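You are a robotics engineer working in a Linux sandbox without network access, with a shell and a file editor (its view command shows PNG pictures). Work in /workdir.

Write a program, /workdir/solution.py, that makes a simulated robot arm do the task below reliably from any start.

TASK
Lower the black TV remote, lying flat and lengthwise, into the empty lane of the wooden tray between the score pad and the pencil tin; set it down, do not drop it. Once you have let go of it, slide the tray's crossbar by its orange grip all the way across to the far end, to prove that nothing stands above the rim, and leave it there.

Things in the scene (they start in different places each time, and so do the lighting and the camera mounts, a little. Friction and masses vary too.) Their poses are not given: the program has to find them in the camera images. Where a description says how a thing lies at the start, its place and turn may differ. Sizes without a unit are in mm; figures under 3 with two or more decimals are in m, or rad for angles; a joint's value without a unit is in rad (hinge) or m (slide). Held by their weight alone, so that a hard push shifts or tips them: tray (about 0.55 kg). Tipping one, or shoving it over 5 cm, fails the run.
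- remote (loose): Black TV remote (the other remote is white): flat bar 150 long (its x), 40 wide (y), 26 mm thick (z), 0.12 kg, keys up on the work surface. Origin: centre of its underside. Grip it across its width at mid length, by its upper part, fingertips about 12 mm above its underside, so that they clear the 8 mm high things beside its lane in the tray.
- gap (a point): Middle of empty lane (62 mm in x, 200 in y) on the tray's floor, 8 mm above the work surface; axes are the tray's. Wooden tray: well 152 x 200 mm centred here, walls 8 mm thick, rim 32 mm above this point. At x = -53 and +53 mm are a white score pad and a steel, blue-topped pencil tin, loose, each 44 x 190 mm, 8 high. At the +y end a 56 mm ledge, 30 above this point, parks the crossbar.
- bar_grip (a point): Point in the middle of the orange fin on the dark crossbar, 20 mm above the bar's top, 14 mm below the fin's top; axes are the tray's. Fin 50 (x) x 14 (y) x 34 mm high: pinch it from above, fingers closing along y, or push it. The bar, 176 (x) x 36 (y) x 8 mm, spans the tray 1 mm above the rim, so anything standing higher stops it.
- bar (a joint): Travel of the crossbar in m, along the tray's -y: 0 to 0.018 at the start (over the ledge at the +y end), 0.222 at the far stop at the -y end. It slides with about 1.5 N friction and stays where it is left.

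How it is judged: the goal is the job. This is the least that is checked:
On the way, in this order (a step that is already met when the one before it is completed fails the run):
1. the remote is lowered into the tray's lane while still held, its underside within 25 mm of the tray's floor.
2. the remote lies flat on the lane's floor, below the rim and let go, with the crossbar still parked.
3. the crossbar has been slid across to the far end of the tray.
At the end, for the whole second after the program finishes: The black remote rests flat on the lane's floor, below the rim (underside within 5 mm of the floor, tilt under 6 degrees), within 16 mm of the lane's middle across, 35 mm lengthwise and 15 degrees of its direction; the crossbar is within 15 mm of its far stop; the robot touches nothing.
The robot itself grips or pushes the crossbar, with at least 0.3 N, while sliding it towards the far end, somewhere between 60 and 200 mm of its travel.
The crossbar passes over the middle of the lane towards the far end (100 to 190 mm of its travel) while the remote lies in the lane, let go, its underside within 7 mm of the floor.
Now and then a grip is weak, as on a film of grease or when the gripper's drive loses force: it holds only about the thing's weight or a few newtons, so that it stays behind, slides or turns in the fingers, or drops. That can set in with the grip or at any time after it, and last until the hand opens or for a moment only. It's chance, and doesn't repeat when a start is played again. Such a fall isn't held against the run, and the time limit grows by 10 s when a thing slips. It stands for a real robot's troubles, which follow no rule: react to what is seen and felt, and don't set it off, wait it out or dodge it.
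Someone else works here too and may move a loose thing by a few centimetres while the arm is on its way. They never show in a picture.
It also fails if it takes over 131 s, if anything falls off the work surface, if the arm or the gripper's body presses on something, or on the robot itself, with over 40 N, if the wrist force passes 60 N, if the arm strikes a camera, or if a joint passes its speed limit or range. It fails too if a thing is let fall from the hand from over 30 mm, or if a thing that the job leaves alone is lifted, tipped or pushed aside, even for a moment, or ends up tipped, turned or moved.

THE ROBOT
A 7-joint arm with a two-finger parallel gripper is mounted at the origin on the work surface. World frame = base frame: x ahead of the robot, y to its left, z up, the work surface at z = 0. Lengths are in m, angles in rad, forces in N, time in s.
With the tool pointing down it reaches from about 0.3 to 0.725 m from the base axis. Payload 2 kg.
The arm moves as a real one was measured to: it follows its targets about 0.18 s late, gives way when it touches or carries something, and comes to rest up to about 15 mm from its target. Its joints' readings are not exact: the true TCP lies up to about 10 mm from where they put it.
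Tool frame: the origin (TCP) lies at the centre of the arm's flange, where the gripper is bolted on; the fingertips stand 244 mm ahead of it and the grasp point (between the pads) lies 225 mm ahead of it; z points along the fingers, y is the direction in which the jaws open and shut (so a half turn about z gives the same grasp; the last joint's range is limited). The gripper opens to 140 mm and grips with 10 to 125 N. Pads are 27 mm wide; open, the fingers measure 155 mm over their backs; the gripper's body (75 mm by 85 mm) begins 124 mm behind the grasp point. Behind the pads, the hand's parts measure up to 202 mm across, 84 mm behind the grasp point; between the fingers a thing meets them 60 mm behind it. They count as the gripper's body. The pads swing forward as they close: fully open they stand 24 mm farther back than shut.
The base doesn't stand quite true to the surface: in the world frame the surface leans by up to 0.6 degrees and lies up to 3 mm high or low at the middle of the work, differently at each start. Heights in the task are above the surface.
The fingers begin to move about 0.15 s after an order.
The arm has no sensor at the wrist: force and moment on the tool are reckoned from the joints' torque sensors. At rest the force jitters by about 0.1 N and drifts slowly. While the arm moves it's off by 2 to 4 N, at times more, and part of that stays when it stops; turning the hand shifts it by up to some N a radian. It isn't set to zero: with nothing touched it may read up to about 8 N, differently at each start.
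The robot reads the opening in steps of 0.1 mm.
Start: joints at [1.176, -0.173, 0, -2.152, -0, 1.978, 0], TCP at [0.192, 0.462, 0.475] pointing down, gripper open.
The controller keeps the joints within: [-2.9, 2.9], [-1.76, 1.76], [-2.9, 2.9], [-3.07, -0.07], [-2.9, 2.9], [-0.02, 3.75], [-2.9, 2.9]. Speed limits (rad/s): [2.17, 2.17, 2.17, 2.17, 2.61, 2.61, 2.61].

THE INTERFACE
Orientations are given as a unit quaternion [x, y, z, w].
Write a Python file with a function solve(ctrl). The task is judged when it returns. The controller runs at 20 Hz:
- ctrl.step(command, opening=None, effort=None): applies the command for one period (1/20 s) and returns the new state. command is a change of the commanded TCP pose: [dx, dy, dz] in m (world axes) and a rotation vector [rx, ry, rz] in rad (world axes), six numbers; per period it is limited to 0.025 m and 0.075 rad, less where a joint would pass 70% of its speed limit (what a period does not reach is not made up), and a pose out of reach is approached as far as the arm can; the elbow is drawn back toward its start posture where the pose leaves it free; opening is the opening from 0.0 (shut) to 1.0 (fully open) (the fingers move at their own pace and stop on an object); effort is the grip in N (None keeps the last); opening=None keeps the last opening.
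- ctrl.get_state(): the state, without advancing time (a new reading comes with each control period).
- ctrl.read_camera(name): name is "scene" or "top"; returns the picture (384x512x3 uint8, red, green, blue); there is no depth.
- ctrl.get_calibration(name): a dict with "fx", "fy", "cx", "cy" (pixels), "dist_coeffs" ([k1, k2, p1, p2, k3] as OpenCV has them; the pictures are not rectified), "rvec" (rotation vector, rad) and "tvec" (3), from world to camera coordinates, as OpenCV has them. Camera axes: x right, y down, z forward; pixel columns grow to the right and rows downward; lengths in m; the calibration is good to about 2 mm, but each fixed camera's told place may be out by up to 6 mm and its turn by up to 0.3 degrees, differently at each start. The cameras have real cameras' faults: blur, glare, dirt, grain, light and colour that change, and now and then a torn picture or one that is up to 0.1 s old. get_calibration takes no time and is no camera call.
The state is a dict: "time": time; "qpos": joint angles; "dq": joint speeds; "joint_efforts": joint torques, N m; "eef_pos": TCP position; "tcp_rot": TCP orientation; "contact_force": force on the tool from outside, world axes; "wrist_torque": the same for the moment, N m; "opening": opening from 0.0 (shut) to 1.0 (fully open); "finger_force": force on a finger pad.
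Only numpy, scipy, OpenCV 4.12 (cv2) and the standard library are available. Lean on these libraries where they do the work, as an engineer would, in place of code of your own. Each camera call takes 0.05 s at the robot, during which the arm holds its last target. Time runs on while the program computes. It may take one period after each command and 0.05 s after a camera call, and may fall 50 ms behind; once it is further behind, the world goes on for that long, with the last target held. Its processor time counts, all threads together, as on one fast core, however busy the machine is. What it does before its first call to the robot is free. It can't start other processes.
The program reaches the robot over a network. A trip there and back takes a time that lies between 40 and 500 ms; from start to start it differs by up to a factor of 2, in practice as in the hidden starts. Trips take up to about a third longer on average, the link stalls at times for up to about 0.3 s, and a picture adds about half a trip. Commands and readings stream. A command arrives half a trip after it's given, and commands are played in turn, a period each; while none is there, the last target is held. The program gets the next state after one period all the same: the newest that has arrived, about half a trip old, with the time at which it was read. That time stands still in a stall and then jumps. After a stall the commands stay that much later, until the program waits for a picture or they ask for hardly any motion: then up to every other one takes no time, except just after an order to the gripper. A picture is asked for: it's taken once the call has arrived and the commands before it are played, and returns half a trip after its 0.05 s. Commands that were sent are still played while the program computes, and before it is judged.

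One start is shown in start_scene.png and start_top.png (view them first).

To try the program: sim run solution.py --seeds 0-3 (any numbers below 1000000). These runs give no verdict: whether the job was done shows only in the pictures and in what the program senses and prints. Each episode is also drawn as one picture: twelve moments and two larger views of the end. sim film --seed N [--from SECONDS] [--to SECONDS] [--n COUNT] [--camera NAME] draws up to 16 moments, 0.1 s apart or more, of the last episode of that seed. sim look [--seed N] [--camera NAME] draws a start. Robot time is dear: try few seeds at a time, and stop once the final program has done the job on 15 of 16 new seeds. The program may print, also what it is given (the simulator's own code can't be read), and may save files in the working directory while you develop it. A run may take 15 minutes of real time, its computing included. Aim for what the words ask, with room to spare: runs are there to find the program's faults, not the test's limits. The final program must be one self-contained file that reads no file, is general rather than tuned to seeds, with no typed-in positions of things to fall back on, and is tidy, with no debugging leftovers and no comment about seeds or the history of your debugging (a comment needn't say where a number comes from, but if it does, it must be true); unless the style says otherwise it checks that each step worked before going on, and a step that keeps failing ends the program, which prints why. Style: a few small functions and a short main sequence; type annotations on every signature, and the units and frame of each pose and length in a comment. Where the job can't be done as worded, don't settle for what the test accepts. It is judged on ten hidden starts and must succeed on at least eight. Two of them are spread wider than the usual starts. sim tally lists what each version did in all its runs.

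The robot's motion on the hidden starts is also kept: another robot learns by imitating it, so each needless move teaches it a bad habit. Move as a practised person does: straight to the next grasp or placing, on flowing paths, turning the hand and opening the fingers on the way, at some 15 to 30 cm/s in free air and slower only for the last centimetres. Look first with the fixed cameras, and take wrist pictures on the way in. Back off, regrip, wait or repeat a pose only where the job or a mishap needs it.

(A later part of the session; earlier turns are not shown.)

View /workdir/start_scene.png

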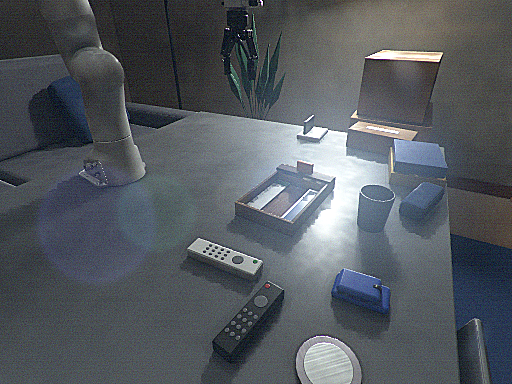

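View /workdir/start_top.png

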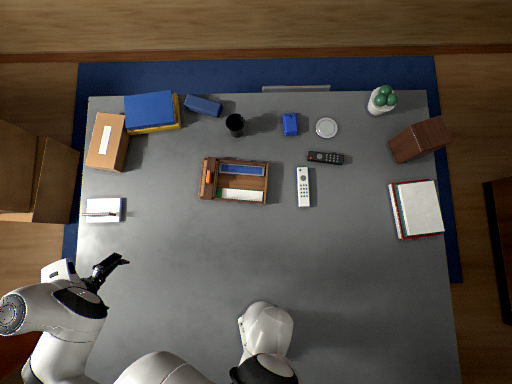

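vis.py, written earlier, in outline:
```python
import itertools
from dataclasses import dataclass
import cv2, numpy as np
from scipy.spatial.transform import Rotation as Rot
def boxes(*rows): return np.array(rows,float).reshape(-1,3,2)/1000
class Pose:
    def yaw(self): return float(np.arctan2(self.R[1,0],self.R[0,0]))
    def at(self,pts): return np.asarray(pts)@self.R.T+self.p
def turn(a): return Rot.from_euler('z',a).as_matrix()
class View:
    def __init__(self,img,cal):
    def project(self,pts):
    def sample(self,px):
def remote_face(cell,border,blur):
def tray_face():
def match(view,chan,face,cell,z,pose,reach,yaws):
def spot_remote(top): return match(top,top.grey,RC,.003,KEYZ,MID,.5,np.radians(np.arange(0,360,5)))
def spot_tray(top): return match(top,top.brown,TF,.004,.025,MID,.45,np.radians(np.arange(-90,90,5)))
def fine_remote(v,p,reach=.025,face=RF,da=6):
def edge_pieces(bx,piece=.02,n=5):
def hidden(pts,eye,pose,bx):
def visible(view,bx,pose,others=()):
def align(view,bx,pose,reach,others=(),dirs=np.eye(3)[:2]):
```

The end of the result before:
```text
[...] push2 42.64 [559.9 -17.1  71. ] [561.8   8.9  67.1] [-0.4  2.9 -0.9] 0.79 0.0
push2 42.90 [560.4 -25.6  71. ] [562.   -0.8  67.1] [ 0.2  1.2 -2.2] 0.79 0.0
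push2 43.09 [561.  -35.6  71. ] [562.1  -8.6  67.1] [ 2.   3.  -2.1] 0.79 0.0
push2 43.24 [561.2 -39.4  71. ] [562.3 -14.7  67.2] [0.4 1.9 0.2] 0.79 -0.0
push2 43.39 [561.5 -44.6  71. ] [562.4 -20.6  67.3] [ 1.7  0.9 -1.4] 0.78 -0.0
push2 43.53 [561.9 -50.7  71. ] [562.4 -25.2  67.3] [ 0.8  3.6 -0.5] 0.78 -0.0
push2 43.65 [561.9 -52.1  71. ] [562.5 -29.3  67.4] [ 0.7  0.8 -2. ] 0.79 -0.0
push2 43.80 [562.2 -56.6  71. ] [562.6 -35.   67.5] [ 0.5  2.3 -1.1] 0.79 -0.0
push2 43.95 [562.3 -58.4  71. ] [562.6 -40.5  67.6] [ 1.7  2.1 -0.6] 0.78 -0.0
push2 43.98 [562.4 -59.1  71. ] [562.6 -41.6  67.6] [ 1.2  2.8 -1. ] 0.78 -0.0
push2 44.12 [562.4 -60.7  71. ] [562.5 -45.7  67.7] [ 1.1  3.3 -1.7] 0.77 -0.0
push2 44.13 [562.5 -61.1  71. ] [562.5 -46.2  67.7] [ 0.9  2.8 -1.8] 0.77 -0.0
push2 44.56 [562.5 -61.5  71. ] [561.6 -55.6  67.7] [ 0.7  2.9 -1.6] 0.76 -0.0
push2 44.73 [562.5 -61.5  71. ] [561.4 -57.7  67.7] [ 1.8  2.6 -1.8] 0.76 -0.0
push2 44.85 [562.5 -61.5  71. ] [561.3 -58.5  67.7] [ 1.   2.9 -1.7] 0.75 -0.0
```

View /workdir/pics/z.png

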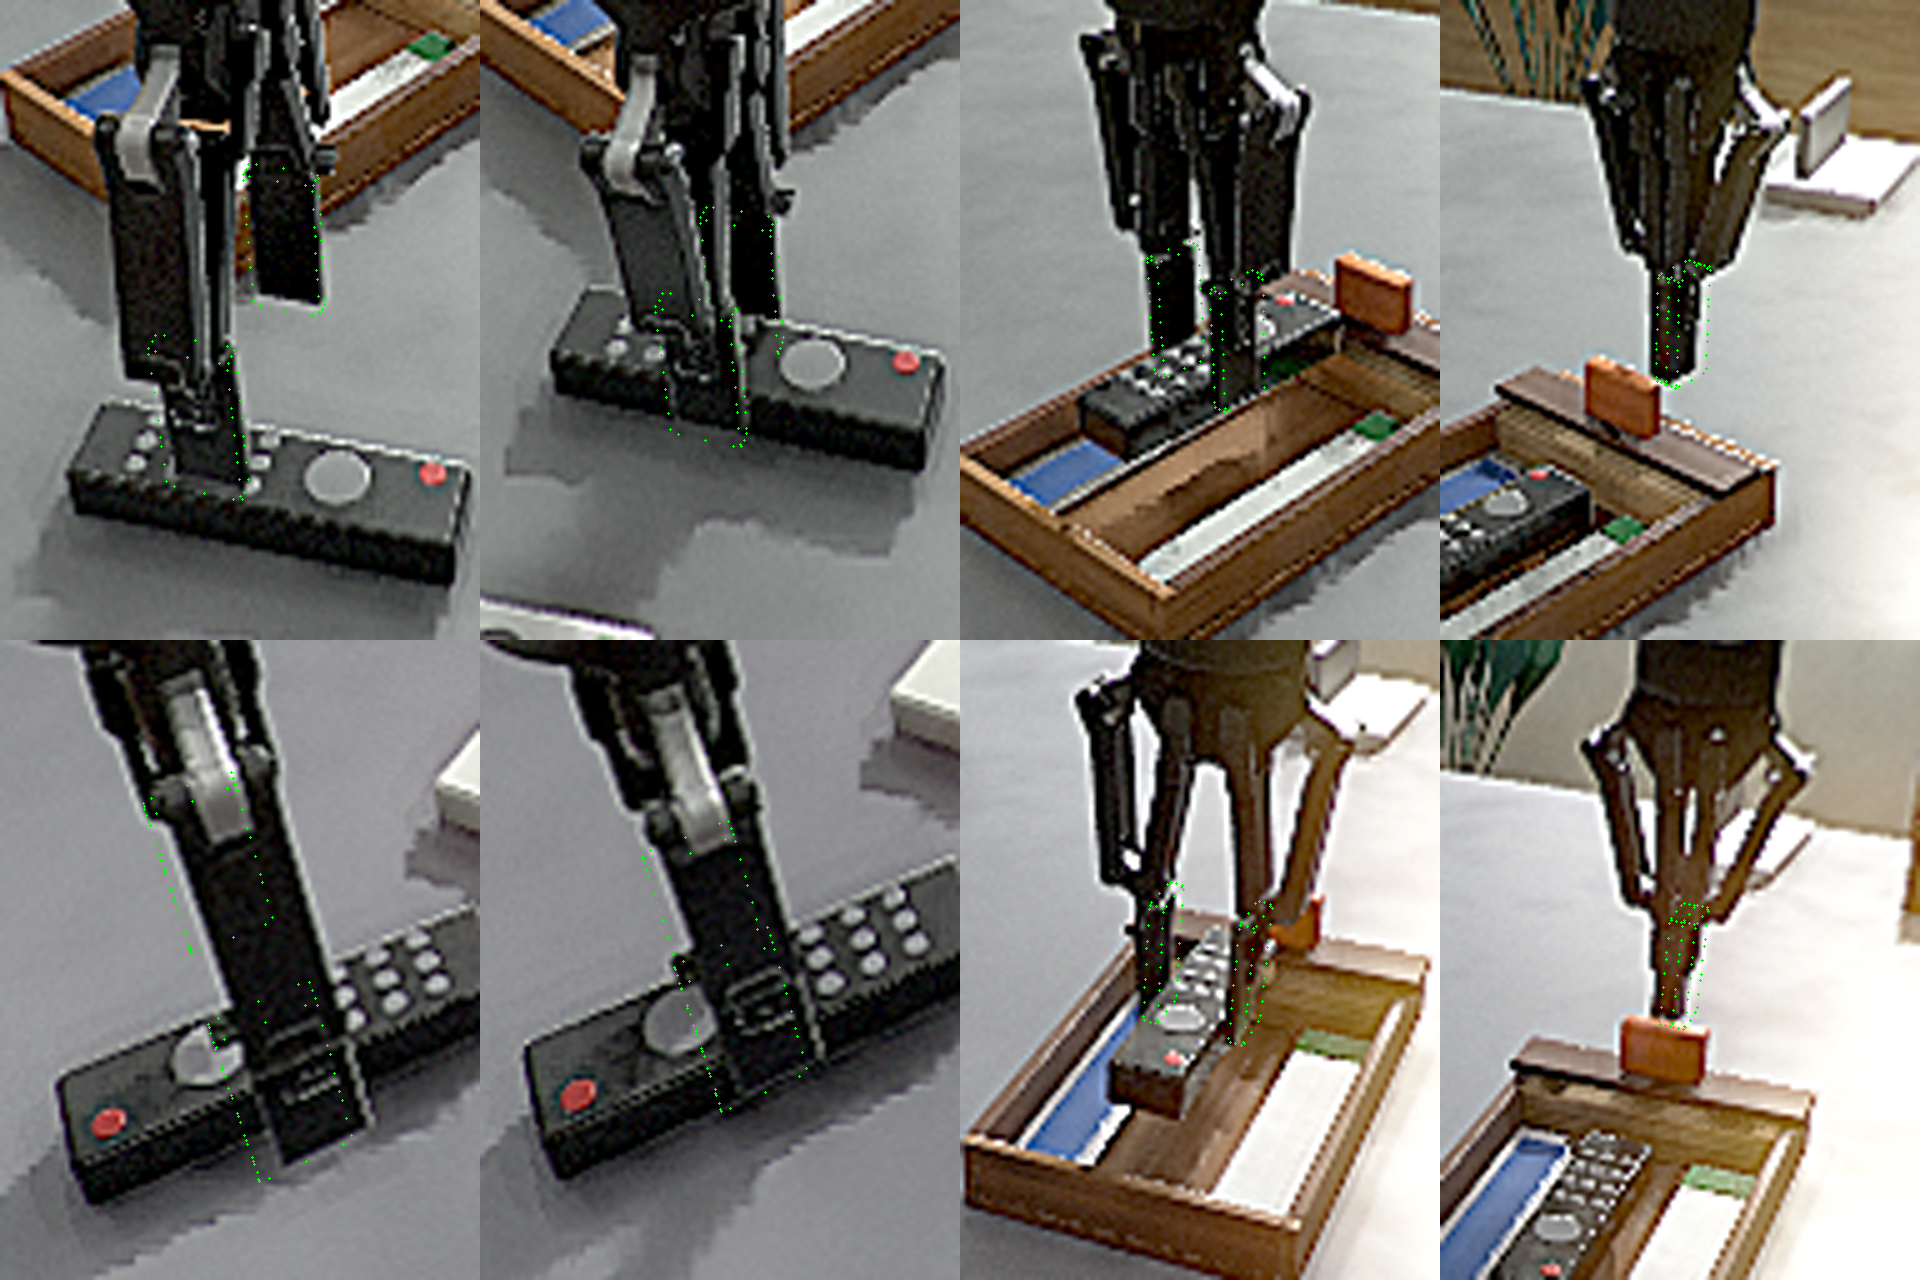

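```bash
cd /workdir; cat > t5.py <<'E'
from vis import *
import pickle
np.set_printoptions(suppress=True,linewidth=200)
for s in('a2','a3'):
    d=pickle.load(open(f'log/{s}.pkl','rb'));L=d['log']
    for i,l in enumerate(L):
        st=l[3];tip=st['eef_pos']+Rot.from_quat(st['tcp_rot']).apply([0,0,.244])
        if i+1==len(L) or L[i+1][0]!=l[0] or (s=='a2' and l[0]=='touch2' and i%4==0):
            print(s,l[0],'%.2f'%st['time'],(tip*1e3).round(1),((tip-l[1])*1e3+[0,0,244]).round(1),st['contact_force'].round(1),round(st['finger_force'],2),round(st['opening']*140,1))
    V={}
    for tag,n,im,st in d['pics']: V[tag,n]=(View(im,d['cal'][n]),st)
    top=V['start','top'][0];sc=V['start','scene'][0]
    r,_=spot_remote(top);t,_=spot_tray(top);rs,q=fine_remote(sc,r)
    tt,_=align(top,TRAY,t,(.012,.012,.1));ts,_=align(sc,TRAY,tt,(.02,.025,.04))
    f=lambda p:np.r_[p.p*1000,np.degrees(p.yaw)].round(1)
    print('start',f(r),f(rs),q,f(tt),f(ts))
    for tag in('hover','hover2','touched','close'):
        p,q=fine_remote(V[tag,'scene'][0],rs,.05,da=20);print(tag,f(p),q)
    tipof=lambda st:st['eef_pos']+Rot.from_quat(st['tcp_rot']).apply([0,0,.244])
    g=V['close','scene'][1];rel=Rot.from_quat(g['tcp_rot']).as_matrix().T@p.R
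    for tag in('over','over2','placed','behind','away'):
        v,st=V[tag,'scene']
        t2,q2=align(v,TRAY,ts,(.012,.012,.04))
        if tag in('over','over2'): p0=Pose(tipof(st)-[0,0,tipof(g)[2]],Rot.from_quat(st['tcp_rot']).as_matrix()@rel)
        else: p0=Pose(ts.at([0,0,.008]),turn(p0.yaw))
        p,q=fine_remote(v,p0,.035);print(tag,f(p),'%.2f'%q,'in tray',((p.p-t2.p)@t2.R*1e3).round(1),'tray',f(t2),'%.2f'%q2,'rem-tip',((p.p-tipof(st))*1e3).round(1))
    b,q=align(v,BAR,Pose(t2.at([0,-.08,0]),t2.R),(0,.025,0),dirs=t2.R.T[:2]);print('bar',((b.p-t2.p)@t2.R*1e3).round(1),q)
o=[]
for s,x,y in((6,290,245),(7,257,240),(0,242,232),(10,222,258),(17,178,260),(9,295,267)):
    d=pickle.load(open(f'data/s{s}.pkl','rb'));o.append(cv2.resize(d['img']['scene'][0][y-36:y+36,x-48:x+48,::-1],None,fx=6,fy=6,interpolation=cv2.INTER_CUBIC))
cv2.imwrite('pics/z.png',np.vstack([np.hstack(o[:3]),np.hstack(o[3:])]))
E
python3 t5.py
```

View /workdir/pics/z.png

```text
a2 start 1.16 [192.5 461.9 231.9] [0.2 0.3 0. ] [ 0.1 -0.6 -3.6] 0.0 140.0
a2 approach 5.69 [ 546.9 -218.3  101.6] [-22.5  22.5  56.6] [-0.8 -1.4 -3.2] 0.0 84.0
a2 hover 9.33 [ 570.1 -238.5   43.8] [-1.4  4.4 -3.3] [-1.4 -2.3 -4.5] 0.0 84.0
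a2 hover2 10.00 [ 570.3 -238.5   43.2] [-1.2  4.3 -3.9] [-2.  -2.3 -3.8] 0.0 84.0
a2 down 11.27 [ 570.9 -238.7   24.3] [-0.6  4.2  2.2] [-0.9 -1.3 -3.1] 0.0 84.0
a2 touch 15.95 [ 572.8 -239.8   -4. ] [ 1.3  3.1 24.3] [-5.5  2.1  9.9] 6.33 84.0
a2 touched 17.30 [ 572.8 -239.8   -4. ] [ 1.3  3.  24.3] [-5.6  2.  10.7] 6.67 84.0
a2 up 19.60 [ 576.5 -241.4    5.7] [ 9.5 -0.1 -8.7] [-1.8 -1.6 -2.9] 0.0 84.0
a2 close 21.51 [ 575.1 -241.3   12.8] [ 8.   0.1 -1.6] [-1.4 -1.5 -3.8] 41.58 37.9
a2 carry 23.52 [483.5 -60.9 125.8] [ 30.2 -38.8  58. ] [-0.6  0.8 -4.5] 41.19 37.9
a2 over 27.04 [451.8 -23.6  67.3] [ 1.5 -0.7 -0.5] [-0.5 -2.8 -5.1] 41.2 37.9
a2 over2 27.78 [451.5 -23.3  67. ] [ 1.1 -0.4 -0.7] [-0.4 -2.1 -5. ] 41.19 37.9
a2 down2 29.10 [449.5 -22.1  40.9] [-0.8  0.8  1.1] [ 0.9 -2.3 -5.2] 41.19 37.9
a2 touch2 29.26 [449.7 -22.1  39.4] [-0.7  0.9  1.5] [-0.7 -2.2 -4.5] 41.19 37.9
a2 touch2 29.40 [449.8 -22.   39.5] [-0.5  0.9  3.9] [-1.  -1.8 -4.7] 41.19 37.9
a2 touch2 29.63 [449.9 -22.   39.5] [-0.4  1.   6.3] [-1.2 -2.  -4.7] 41.19 37.9
a2 touch2 29.85 [450.2 -22.   39.5] [-0.1  1.   8.7] [-1.5 -2.1 -4.5] 41.19 37.9
a2 touch2 30.01 [450.5 -21.9  38.5] [ 0.2  1.  10.1] [-1.7 -1.7 -4.5] 41.19 37.9
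a2 touch2 30.24 [450.4 -21.8  35.4] [0.1 1.1 9.4] [-0.2 -0.4 -4.4] 41.19 37.9
a2 touch2 30.45 [450.4 -21.7  32.7] [0.1 1.2 9.1] [-0.5 -1.1 -4.8] 41.19 37.9
a2 touch2 30.63 [450.5 -21.7  30.5] [0.2 1.3 9.3] [-0.8 -1.6 -5. ] 41.19 37.9
a2 touch2 30.63 [450.5 -21.7  30.5] [ 0.2  1.3 11.7] [-0.8 -1.6 -5. ] 41.19 37.9
a2 touch2 31.04 [450.5 -21.5  25.6] [0.2 1.4 9.3] [-0.  -1.3 -5.3] 41.19 37.9
a2 touch2 31.25 [450.5 -21.5  23.8] [0.2 1.5 9.8] [-0.3 -1.1 -5.9] 41.19 37.9
a2 touch2 31.43 [450.6 -21.4  22.2] [ 0.3  1.5 10.6] [ 0.4  0.1 -4.8] 41.19 37.9
a2 touch2 31.62 [451.  -21.4  21.5] [ 0.7  1.5 12.3] [-0.2  0.2 -3.7] 41.36 37.9
a2 touch2 31.78 [451.4 -21.5  21.4] [ 1.1  1.5 14.6] [-0.8  0.2 -1.5] 41.45 37.9
a2 touch2 32.06 [452.  -21.5  21.3] [ 1.7  1.4 16.9] [-2.   0.7 -0.1] 41.66 37.9
a2 touch2 32.21 [452.2 -21.5  21.1] [ 1.9  1.5 16.7] [-2.2 -0.   0.8] 41.86 37.9
a2 touch2 32.43 [452.4 -21.2  19.4] [ 2.   1.7 15. ] [-4.1 -0.9  1.6] 43.47 37.9
a2 touch2 32.48 [452.4 -21.2  19. ] [ 2.1  1.7 14.6] [-4.2 -0.9  2.1] 43.92 37.9
a2 placed 33.21 [453.3 -21.1  15.9] [ 3.   1.8 11.5] [-2.3 -0.4  2.7] 47.43 37.9
a2 open 33.98 [456.5 -21.6  14.1] [6.1 1.3 9.7] [-2.7 -2.4  4.3] 4.52 63.0
a2 tobar 37.59 [499.3 141.5  64.8] [-5.7 -0.2  0.8] [ 0.2 -2.3 -2.4] 0.0 0.0
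a2 behind 39.17 [499.9 141.3  65.2] [-5.1 -0.5  1.2] [ 0.1 -1.3 -3.5] 0.0 0.0
a2 push 41.22 [467.9   5.7  60. ] [ 5.   7.9 -4. ] [ 0.4  0.7 -4.6] 0.76 0.0
a2 push2 45.23 [439.7 -84.2  59.4] [ 3.2  8.3 -4.6] [-0.5  1.9 -4.5] 0.75 0.0
a2 pushed 46.03 [439.3 -85.8  59.4] [ 2.8  6.8 -4.6] [ 0.2  0.7 -4.9] 0.75 0.0
a2 away 48.70 [445.1 -71.1 141.5] [ 3.   2.2 -2.5] [ 0.5 -1.2 -4.1] 0.0 0.0
start [ 572.8 -240.     0.    10. ] [ 565.9 -241.5    0.    12. ] 0.7813472151756287 [456.6 -21.6   0.  -16.3] [449.9 -22.6   0.  -16.1]
hover [ 583.3 -251.1    0.    12. ] 0.31542935967445374
hover2 [ 583.3 -251.1    0.    12. ] 0.3105893135070801
touched [ 584.2 -241.     0.    -9.5] 0.3538629412651062
close [ 576.8 -228.8    0.    -9.5] 0.24856850504875183
over [457.4 -16.   54.7  59.2] 0.28 in tray [ 5.5  8.1 54.7] tray [449.9 -22.2   0.  -16.1] 0.68 rem-tip [  4.8   7.6 -13. ]
over2 [455.5 -15.1  54.1  59.1] 0.29 in tray [ 3.3  8.5 54.1] tray [449.9 -22.4   0.  -15.9] 0.69 rem-tip [  4.    8.2 -12.9]
placed [455.9 -13.3   8.   59.1] 0.37 in tray [2.9 9.9 8. ] tray [450.3 -22.    0.  -16.3] 0.67 rem-tip [ 2.5  7.8 -7.9]
behind [436.   -5.4   8.   59.1] 0.58 in tray [-10.4  12.4   8. ] tray [442.1 -20.4   0.  -17.6] 0.68 rem-tip [ -63.9 -146.8  -57.2]
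away [439.1  -9.8   8.   59.1] 0.63 in tray [-8.9 12.3  8. ] tray [443.9 -24.2   0.  -17.2] 0.72 rem-tip [  -6.    61.4 -133.5]
bar [  0.  -76.2   0. ] 0.7154760105388269
a3 start 0.95 [192.5 461.9 231.9] [0.1 0.3 0. ] [1.3 0.5 1.8] 0.0 140.0
a3 approach 6.02 [ 499.9 -368.3   84.3] [-15.1  17.5  39.3] [1.3 0.8 0.4] 0.0 84.0
a3 hover 9.41 [ 515.7 -383.7   44.6] [ 0.4  4.3 -4.8] [ 1.  -0.1 -1.3] 0.0 84.0
a3 hover2 10.08 [ 515.5 -383.4   44.7] [ 0.2  4.5 -4.7] [1.  0.4 0. ] 0.0 84.0
a3 down 11.28 [ 516.  -383.3   26.4] [0.7 4.6 2. ] [ 0.9 -0.6 -1.5] 0.0 84.0
a3 touch 16.10 [ 517.5 -384.9   -4.9] [ 2.2  3.1 22.3] [-2.8  2.5 11.4] 5.82 84.0
a3 touched 17.47 [ 517.5 -384.9   -4.9] [ 2.2  3.1 22.3] [-3.7  2.9 13.1] 6.45 84.0
a3 up 19.63 [ 521.3 -387.3   11.7] [ 8.8 -1.6 -3.6] [ 1.4 -0.6 -0.3] 0.14 84.0
a3 close 21.48 [ 519.6 -386.1   13.3] [ 7.2 -0.4 -2.1] [ 2.  -0.7  0.4] 41.61 37.8
a3 carry 24.00 [554.4 -22.3 118.2] [ -3.2 -35.3  49.9] [ 1.2  0.5 -0.8] 41.48 37.8
a3 over 27.36 [557.   13.1  65.4] [ 2.3  0.1 -5.1] [ 0.9 -0.6 -1.6] 41.49 37.8
a3 over2 28.00 [556.8  12.1  65.1] [ 2.2 -0.8 -5.4] [ 0.6 -1.6 -1.7] 41.49 37.8
a3 down2 29.27 [554.2  11.7  42.3] [-0.4 -1.3 -0.2] [-0.2 -0.3 -1. ] 41.49 37.8
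a3 touch2 32.67 [556.7  10.3  22.3] [ 2.  -2.6 14.6] [-2.3 -1.   7.2] 42.19 37.8
a3 placed 33.31 [556.9  10.4  22.3] [ 2.2 -2.6 14.6] [-1.8 -0.4  7.9] 42.21 37.8
a3 open 34.02 [555.9  10.7  13.6] [ 1.2 -2.2  5.9] [-0.6  1.2  1.1] 0.37 63.0
a3 tobar 37.63 [545.3 177.2  67.7] [-3.4 -2.  -3.3] [2.  0.4 0.9] 0.0 0.0
a3 behind 38.88 [545.5 176.4  67.6] [-3.1 -2.8 -3.5] [ 0.7 -0.7  0.8] 0.0 0.0
a3 push 41.01 [561.3  31.3  67.1] [ 4.1  1.8 -3.9] [ 0.8  0.9 -0.6] 0.75 0.0
a3 push2 44.85 [561.3 -58.5  67.7] [-1.2  3.  -3.4] [ 1.   2.9 -1.7] 0.75 -0.0
a3 pushed 45.61 [561.3 -59.8  67.7] [-1.2  1.8 -3.4] [ 0.9  3.1 -2.3] 0.75 -0.0
a3 away 48.03 [562.9 -44.5 150.2] [ 1.5 -2.9 -0.9] [ 1.5  0.2 -0.2] 0.0 0.0
start [ 512.  -385.6    0.  -125. ] [ 516.1 -384.7    0.  -123.5] 0.84189772605896 [557.2  12.8   0.    3.3] [558.   13.1   0.    3.7]
hover [ 504.  -364.4    0.  -122.5] 0.4691633880138397
hover2 [ 504.  -364.4    0.  -122.5] 0.4126223921775818
touched [ 504.1 -364.8    0.  -122.5] 0.46019789576530457
close [ 523.1 -377.2    0.  -122.5] 0.47417765855789185
over [551.5  20.1  53.1 -84.5] 0.38 in tray [-6.2  7.8 53.1] tray [558.1  12.8   0.    3.7] 0.66 rem-tip [ -5.5   4.5 -13.2]
over2 [551.4  15.6  51.9 -84.5] 0.37 in tray [-7.1  3.7 51.9] tray [558.7  12.4   0.    3.9] 0.65 rem-tip [ -5.4   3.5 -13.2]
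placed [546.5  15.2   8.  -78.5] 0.51 in tray [-11.    3.2   8. ] tray [557.6  12.8   0.    3.9] 0.66 rem-tip [-10.4   4.8 -14.3]
behind [552.9  14.8   8.  -86.5] 0.78 in tray [-5.3  2.7  8. ] tray [558.4  12.4   0.    3.7] 0.66 rem-tip [   7.4 -161.7  -59.6]
away [555.   14.2   8.  -92. ] 0.52 in tray [-6.1 17.4  8. ] tray [561.6  -3.    0.    1.8] 0.67 rem-tip [  -7.8   58.7 -142.2]
bar [ -0.  -74.1   0. ] 0.707494523660593
```

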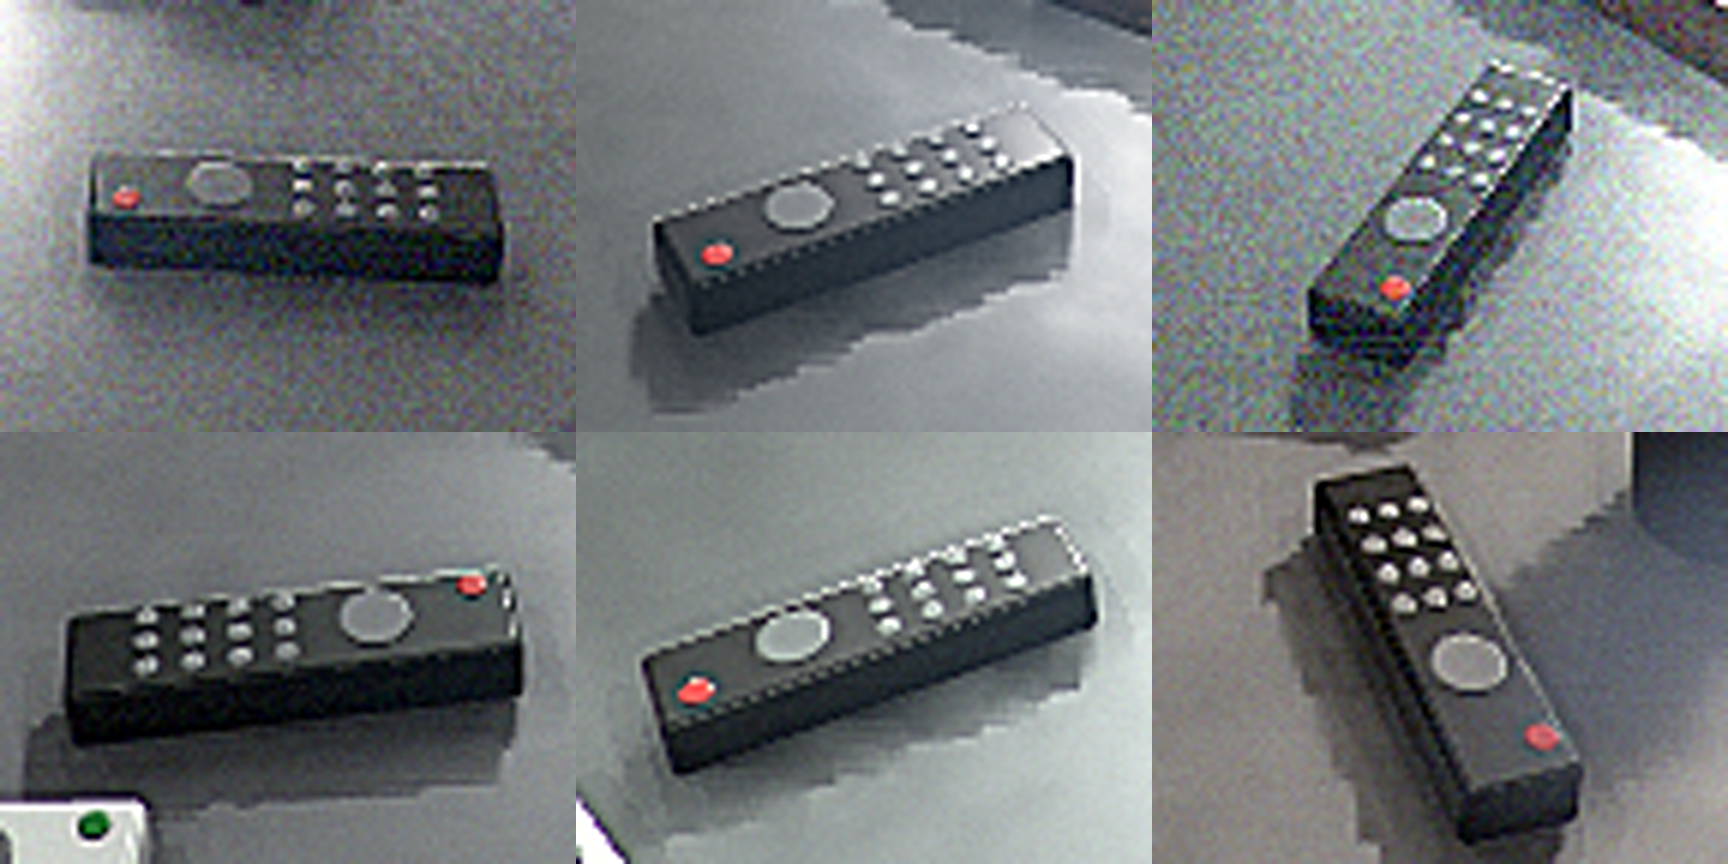

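```bash
cd /workdir; cat > t6.py <<'E'
from vis import *
import pickle
rows=[]
for s in('a2','a3'):
    d=pickle.load(open(f'log/{s}.pkl','rb'));V={}
    for tag,n,im,st in d['pics']: V[tag,n]=View(im,d['cal'][n])
    top=V['start','top'];sc=V['start','scene']
    t,_=spot_tray(top);tt,_=align(top,TRAY,t,(.012,.012,.1));ts,_=align(sc,TRAY,tt,(.02,.025,.04))
    o=[]
    for tag in('placed','behind','away'):
        v=V[tag,'scene'];v.raw=(255*(v.raw/255)**.7).astype(np.uint8)
        o.append(draw(v,[(TRAY,ts)],5,(128,110)))
    rows.append(np.hstack(o))
cv2.imwrite('pics/z.png',np.vstack(rows))
E
python3 t6.py
```

View /workdir/pics/z.png

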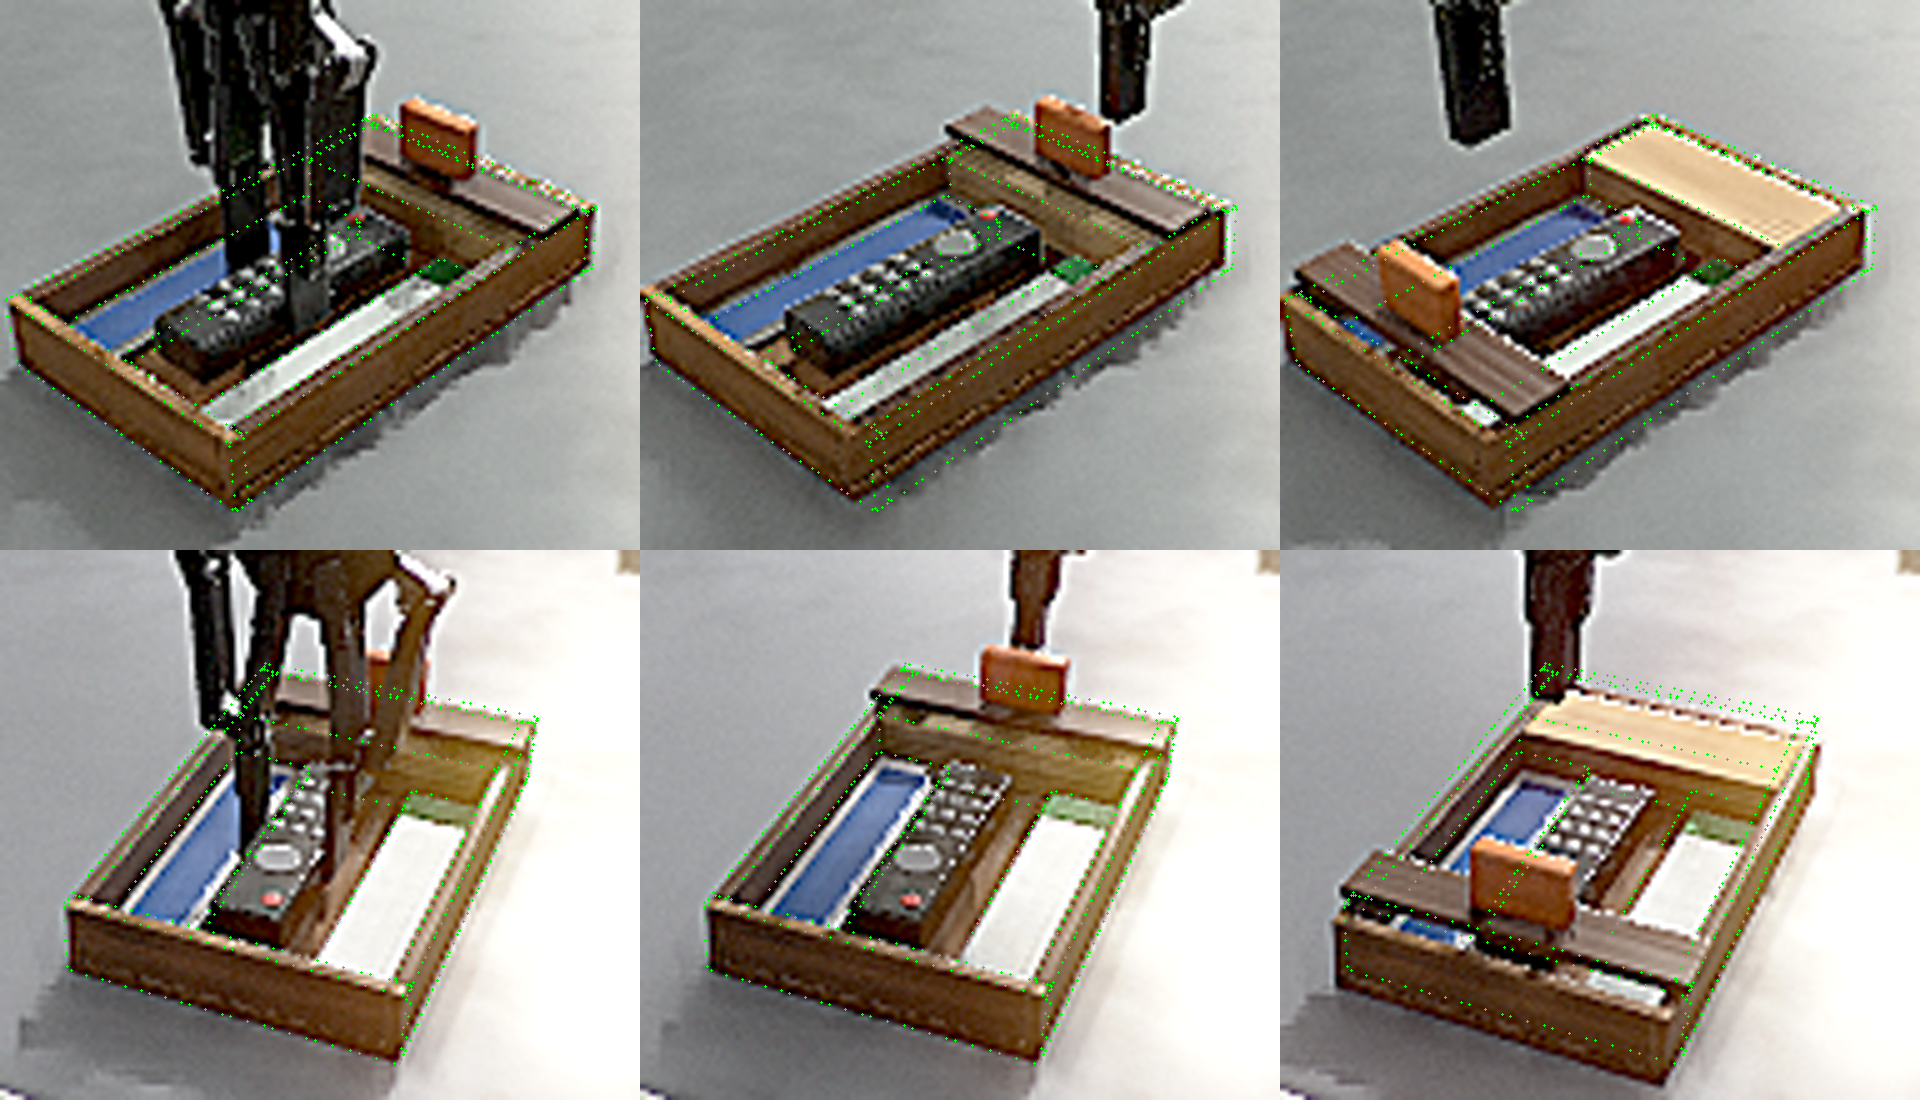

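```bash
cd /workdir; sim film --seed 3 --from 39 --to 47 --n 16 --camera scene; python3 - <<'E'
import pickle,numpy as np
from scipy.spatial.transform import Rotation as Rot
np.set_printoptions(suppress=True,linewidth=200)
for s in('a2','a3'):
  d=pickle.load(open(f'log/{s}.pkl','rb'))
  print(s,[(round(l[3]['time'],2),int((l[3]['eef_pos']+Rot.from_quat(l[3]['tcp_rot']).apply([0,0,.244]))[1]*1e3),round(l[3]['finger_force'],2)) for l in d['log'] if l[0] in('push','push2','pushed','away')][8::2])
E
```

```text
picture: /workdir/pics/part_0_3.png
a2 [(39.59, 141, 0.0), (39.72, 141, 0.0), (39.82, 139, 0.0), (39.93, 136, 0.0), (40.01, 132, 0.0), (40.07, 128, 0.0), (40.18, 118, 0.0), (40.28, 106, 0.86), (40.35, 98, 0.9), (40.45, 85, 0.91), (40.62, 60, 0.89), (40.67, 51, 0.87), (40.77, 38, 0.86), (40.9, 25, 0.84), (41.03, 14, 0.81), (41.12, 9, 0.79), (41.22, 5, 0.76), (41.3, 4, 0.75), (41.4, 4, 0.72), (41.53, 4, 0.72), (41.61, 4, 0.69), (41.71, 4, 0.75), (41.77, 4, 0.75), (41.88, 4, 0.75), (42.0, 3, 0.76), (42.13, 2, 0.76), (42.23, 1, 0.77), (42.26, 1, 0.77), (42.36, 0, 0.77), (42.52, -3, 0.77), (42.61, -5, 0.78), (42.71, -7, 0.78), (42.79, -10, 0.78), (42.87, -12, 0.78), (42.94, -14, 0.78), (43.09, -19, 0.79), (43.21, -23, 0.79), (43.31, -27, 0.79), (43.42, -31, 0.79), (43.53, -36, 0.79), (43.63, -40, 0.79), (43.73, -44, 0.79), (43.8, -46, 0.79), (43.8, -46, 0.79), (43.99, -54, 0.78), (44.09, -58, 0.78), (44.17, -61, 0.78), (44.27, -64, 0.78), (44.39, -68, 0.78), (44.5, -71, 0.78), (44.6, -73, 0.77), (44.71, -76, 0.77), (44.83, -78, 0.77), (44.93, -80, 0.76), (44.97, -81, 0.76), (45.07, -82, 0.76), (45.18, -83, 0.76), (46.03, -85, 0.75), (46.14, -85, 0.75), (46.2, -85, 0.75), (46.3, -85, 0.75), (46.45, -85, 0.75), (46.53, -85, 0.62), (46.63, -85, 0.0), (46.75, -86, 0.0), (46.83, -86, 0.0), (46.92, -84, 0.0), (47.04, -79, 0.0), (47.14, -75, 0.0), (47.25, -73, 0.0), (48.7, -71, 0.0)]
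a3 [(39.4, 176, 0.0), (39.49, 175, 0.0), (39.59, 173, 0.0), (39.7, 167, 0.0), (39.77, 162, 0.0), (39.87, 154, 0.82), (40.0, 143, 0.83), (40.08, 135, 0.87), (40.18, 121, 0.89), (40.28, 105, 0.9), (40.37, 91, 0.89), (40.51, 70, 0.87), (40.58, 61, 0.85), (40.67, 50, 0.84), (40.77, 41, 0.81), (40.89, 34, 0.77), (41.01, 31, 0.75), (41.1, 30, 0.53), (41.18, 30, 0.6), (41.25, 30, 0.64), (41.34, 30, 0.62), (41.5, 30, 0.65), (41.59, 30, 0.75), (41.67, 30, 0.76), (41.77, 30, 0.76), (41.89, 28, 0.77), (41.98, 27, 0.77), (42.09, 24, 0.77), (42.19, 22, 0.77), (42.29, 20, 0.78), (42.41, 16, 0.78), (42.5, 13, 0.78), (42.6, 10, 0.78), (42.64, 8, 0.79), (42.74, 5, 0.79), (42.9, 0, 0.79), (43.0, -4, 0.79), (43.04, -6, 0.79), (43.14, -10, 0.79), (43.29, -16, 0.79), (43.39, -20, 0.78), (43.43, -22, 0.78), (43.53, -25, 0.78), (43.7, -31, 0.79), (43.75, -33, 0.79), (43.9, -38, 0.78), (43.98, -41, 0.78), (44.08, -44, 0.77), (44.13, -46, 0.77), (44.23, -48, 0.77), (44.38, -52, 0.76), (44.5, -54, 0.76), (44.61, -56, 0.76), (44.67, -57, 0.76), (44.73, -57, 0.76), (44.8, -58, 0.75), (45.61, -59, 0.75), (45.73, -59, 0.74), (45.82, -59, 0.74), (45.89, -59, 0.74), (45.98, -59, 0.73), (46.12, -59, 0.47), (46.22, -59, 0.04), (46.31, -58, 0.0), (46.38, -57, 0.0), (46.51, -52, 0.0), (46.62, -48, 0.0), (46.72, -46, 0.0), (46.77, -45, 0.0), (48.03, -44, 0.0)]
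```

View /workdir/pics/part_0_3.png

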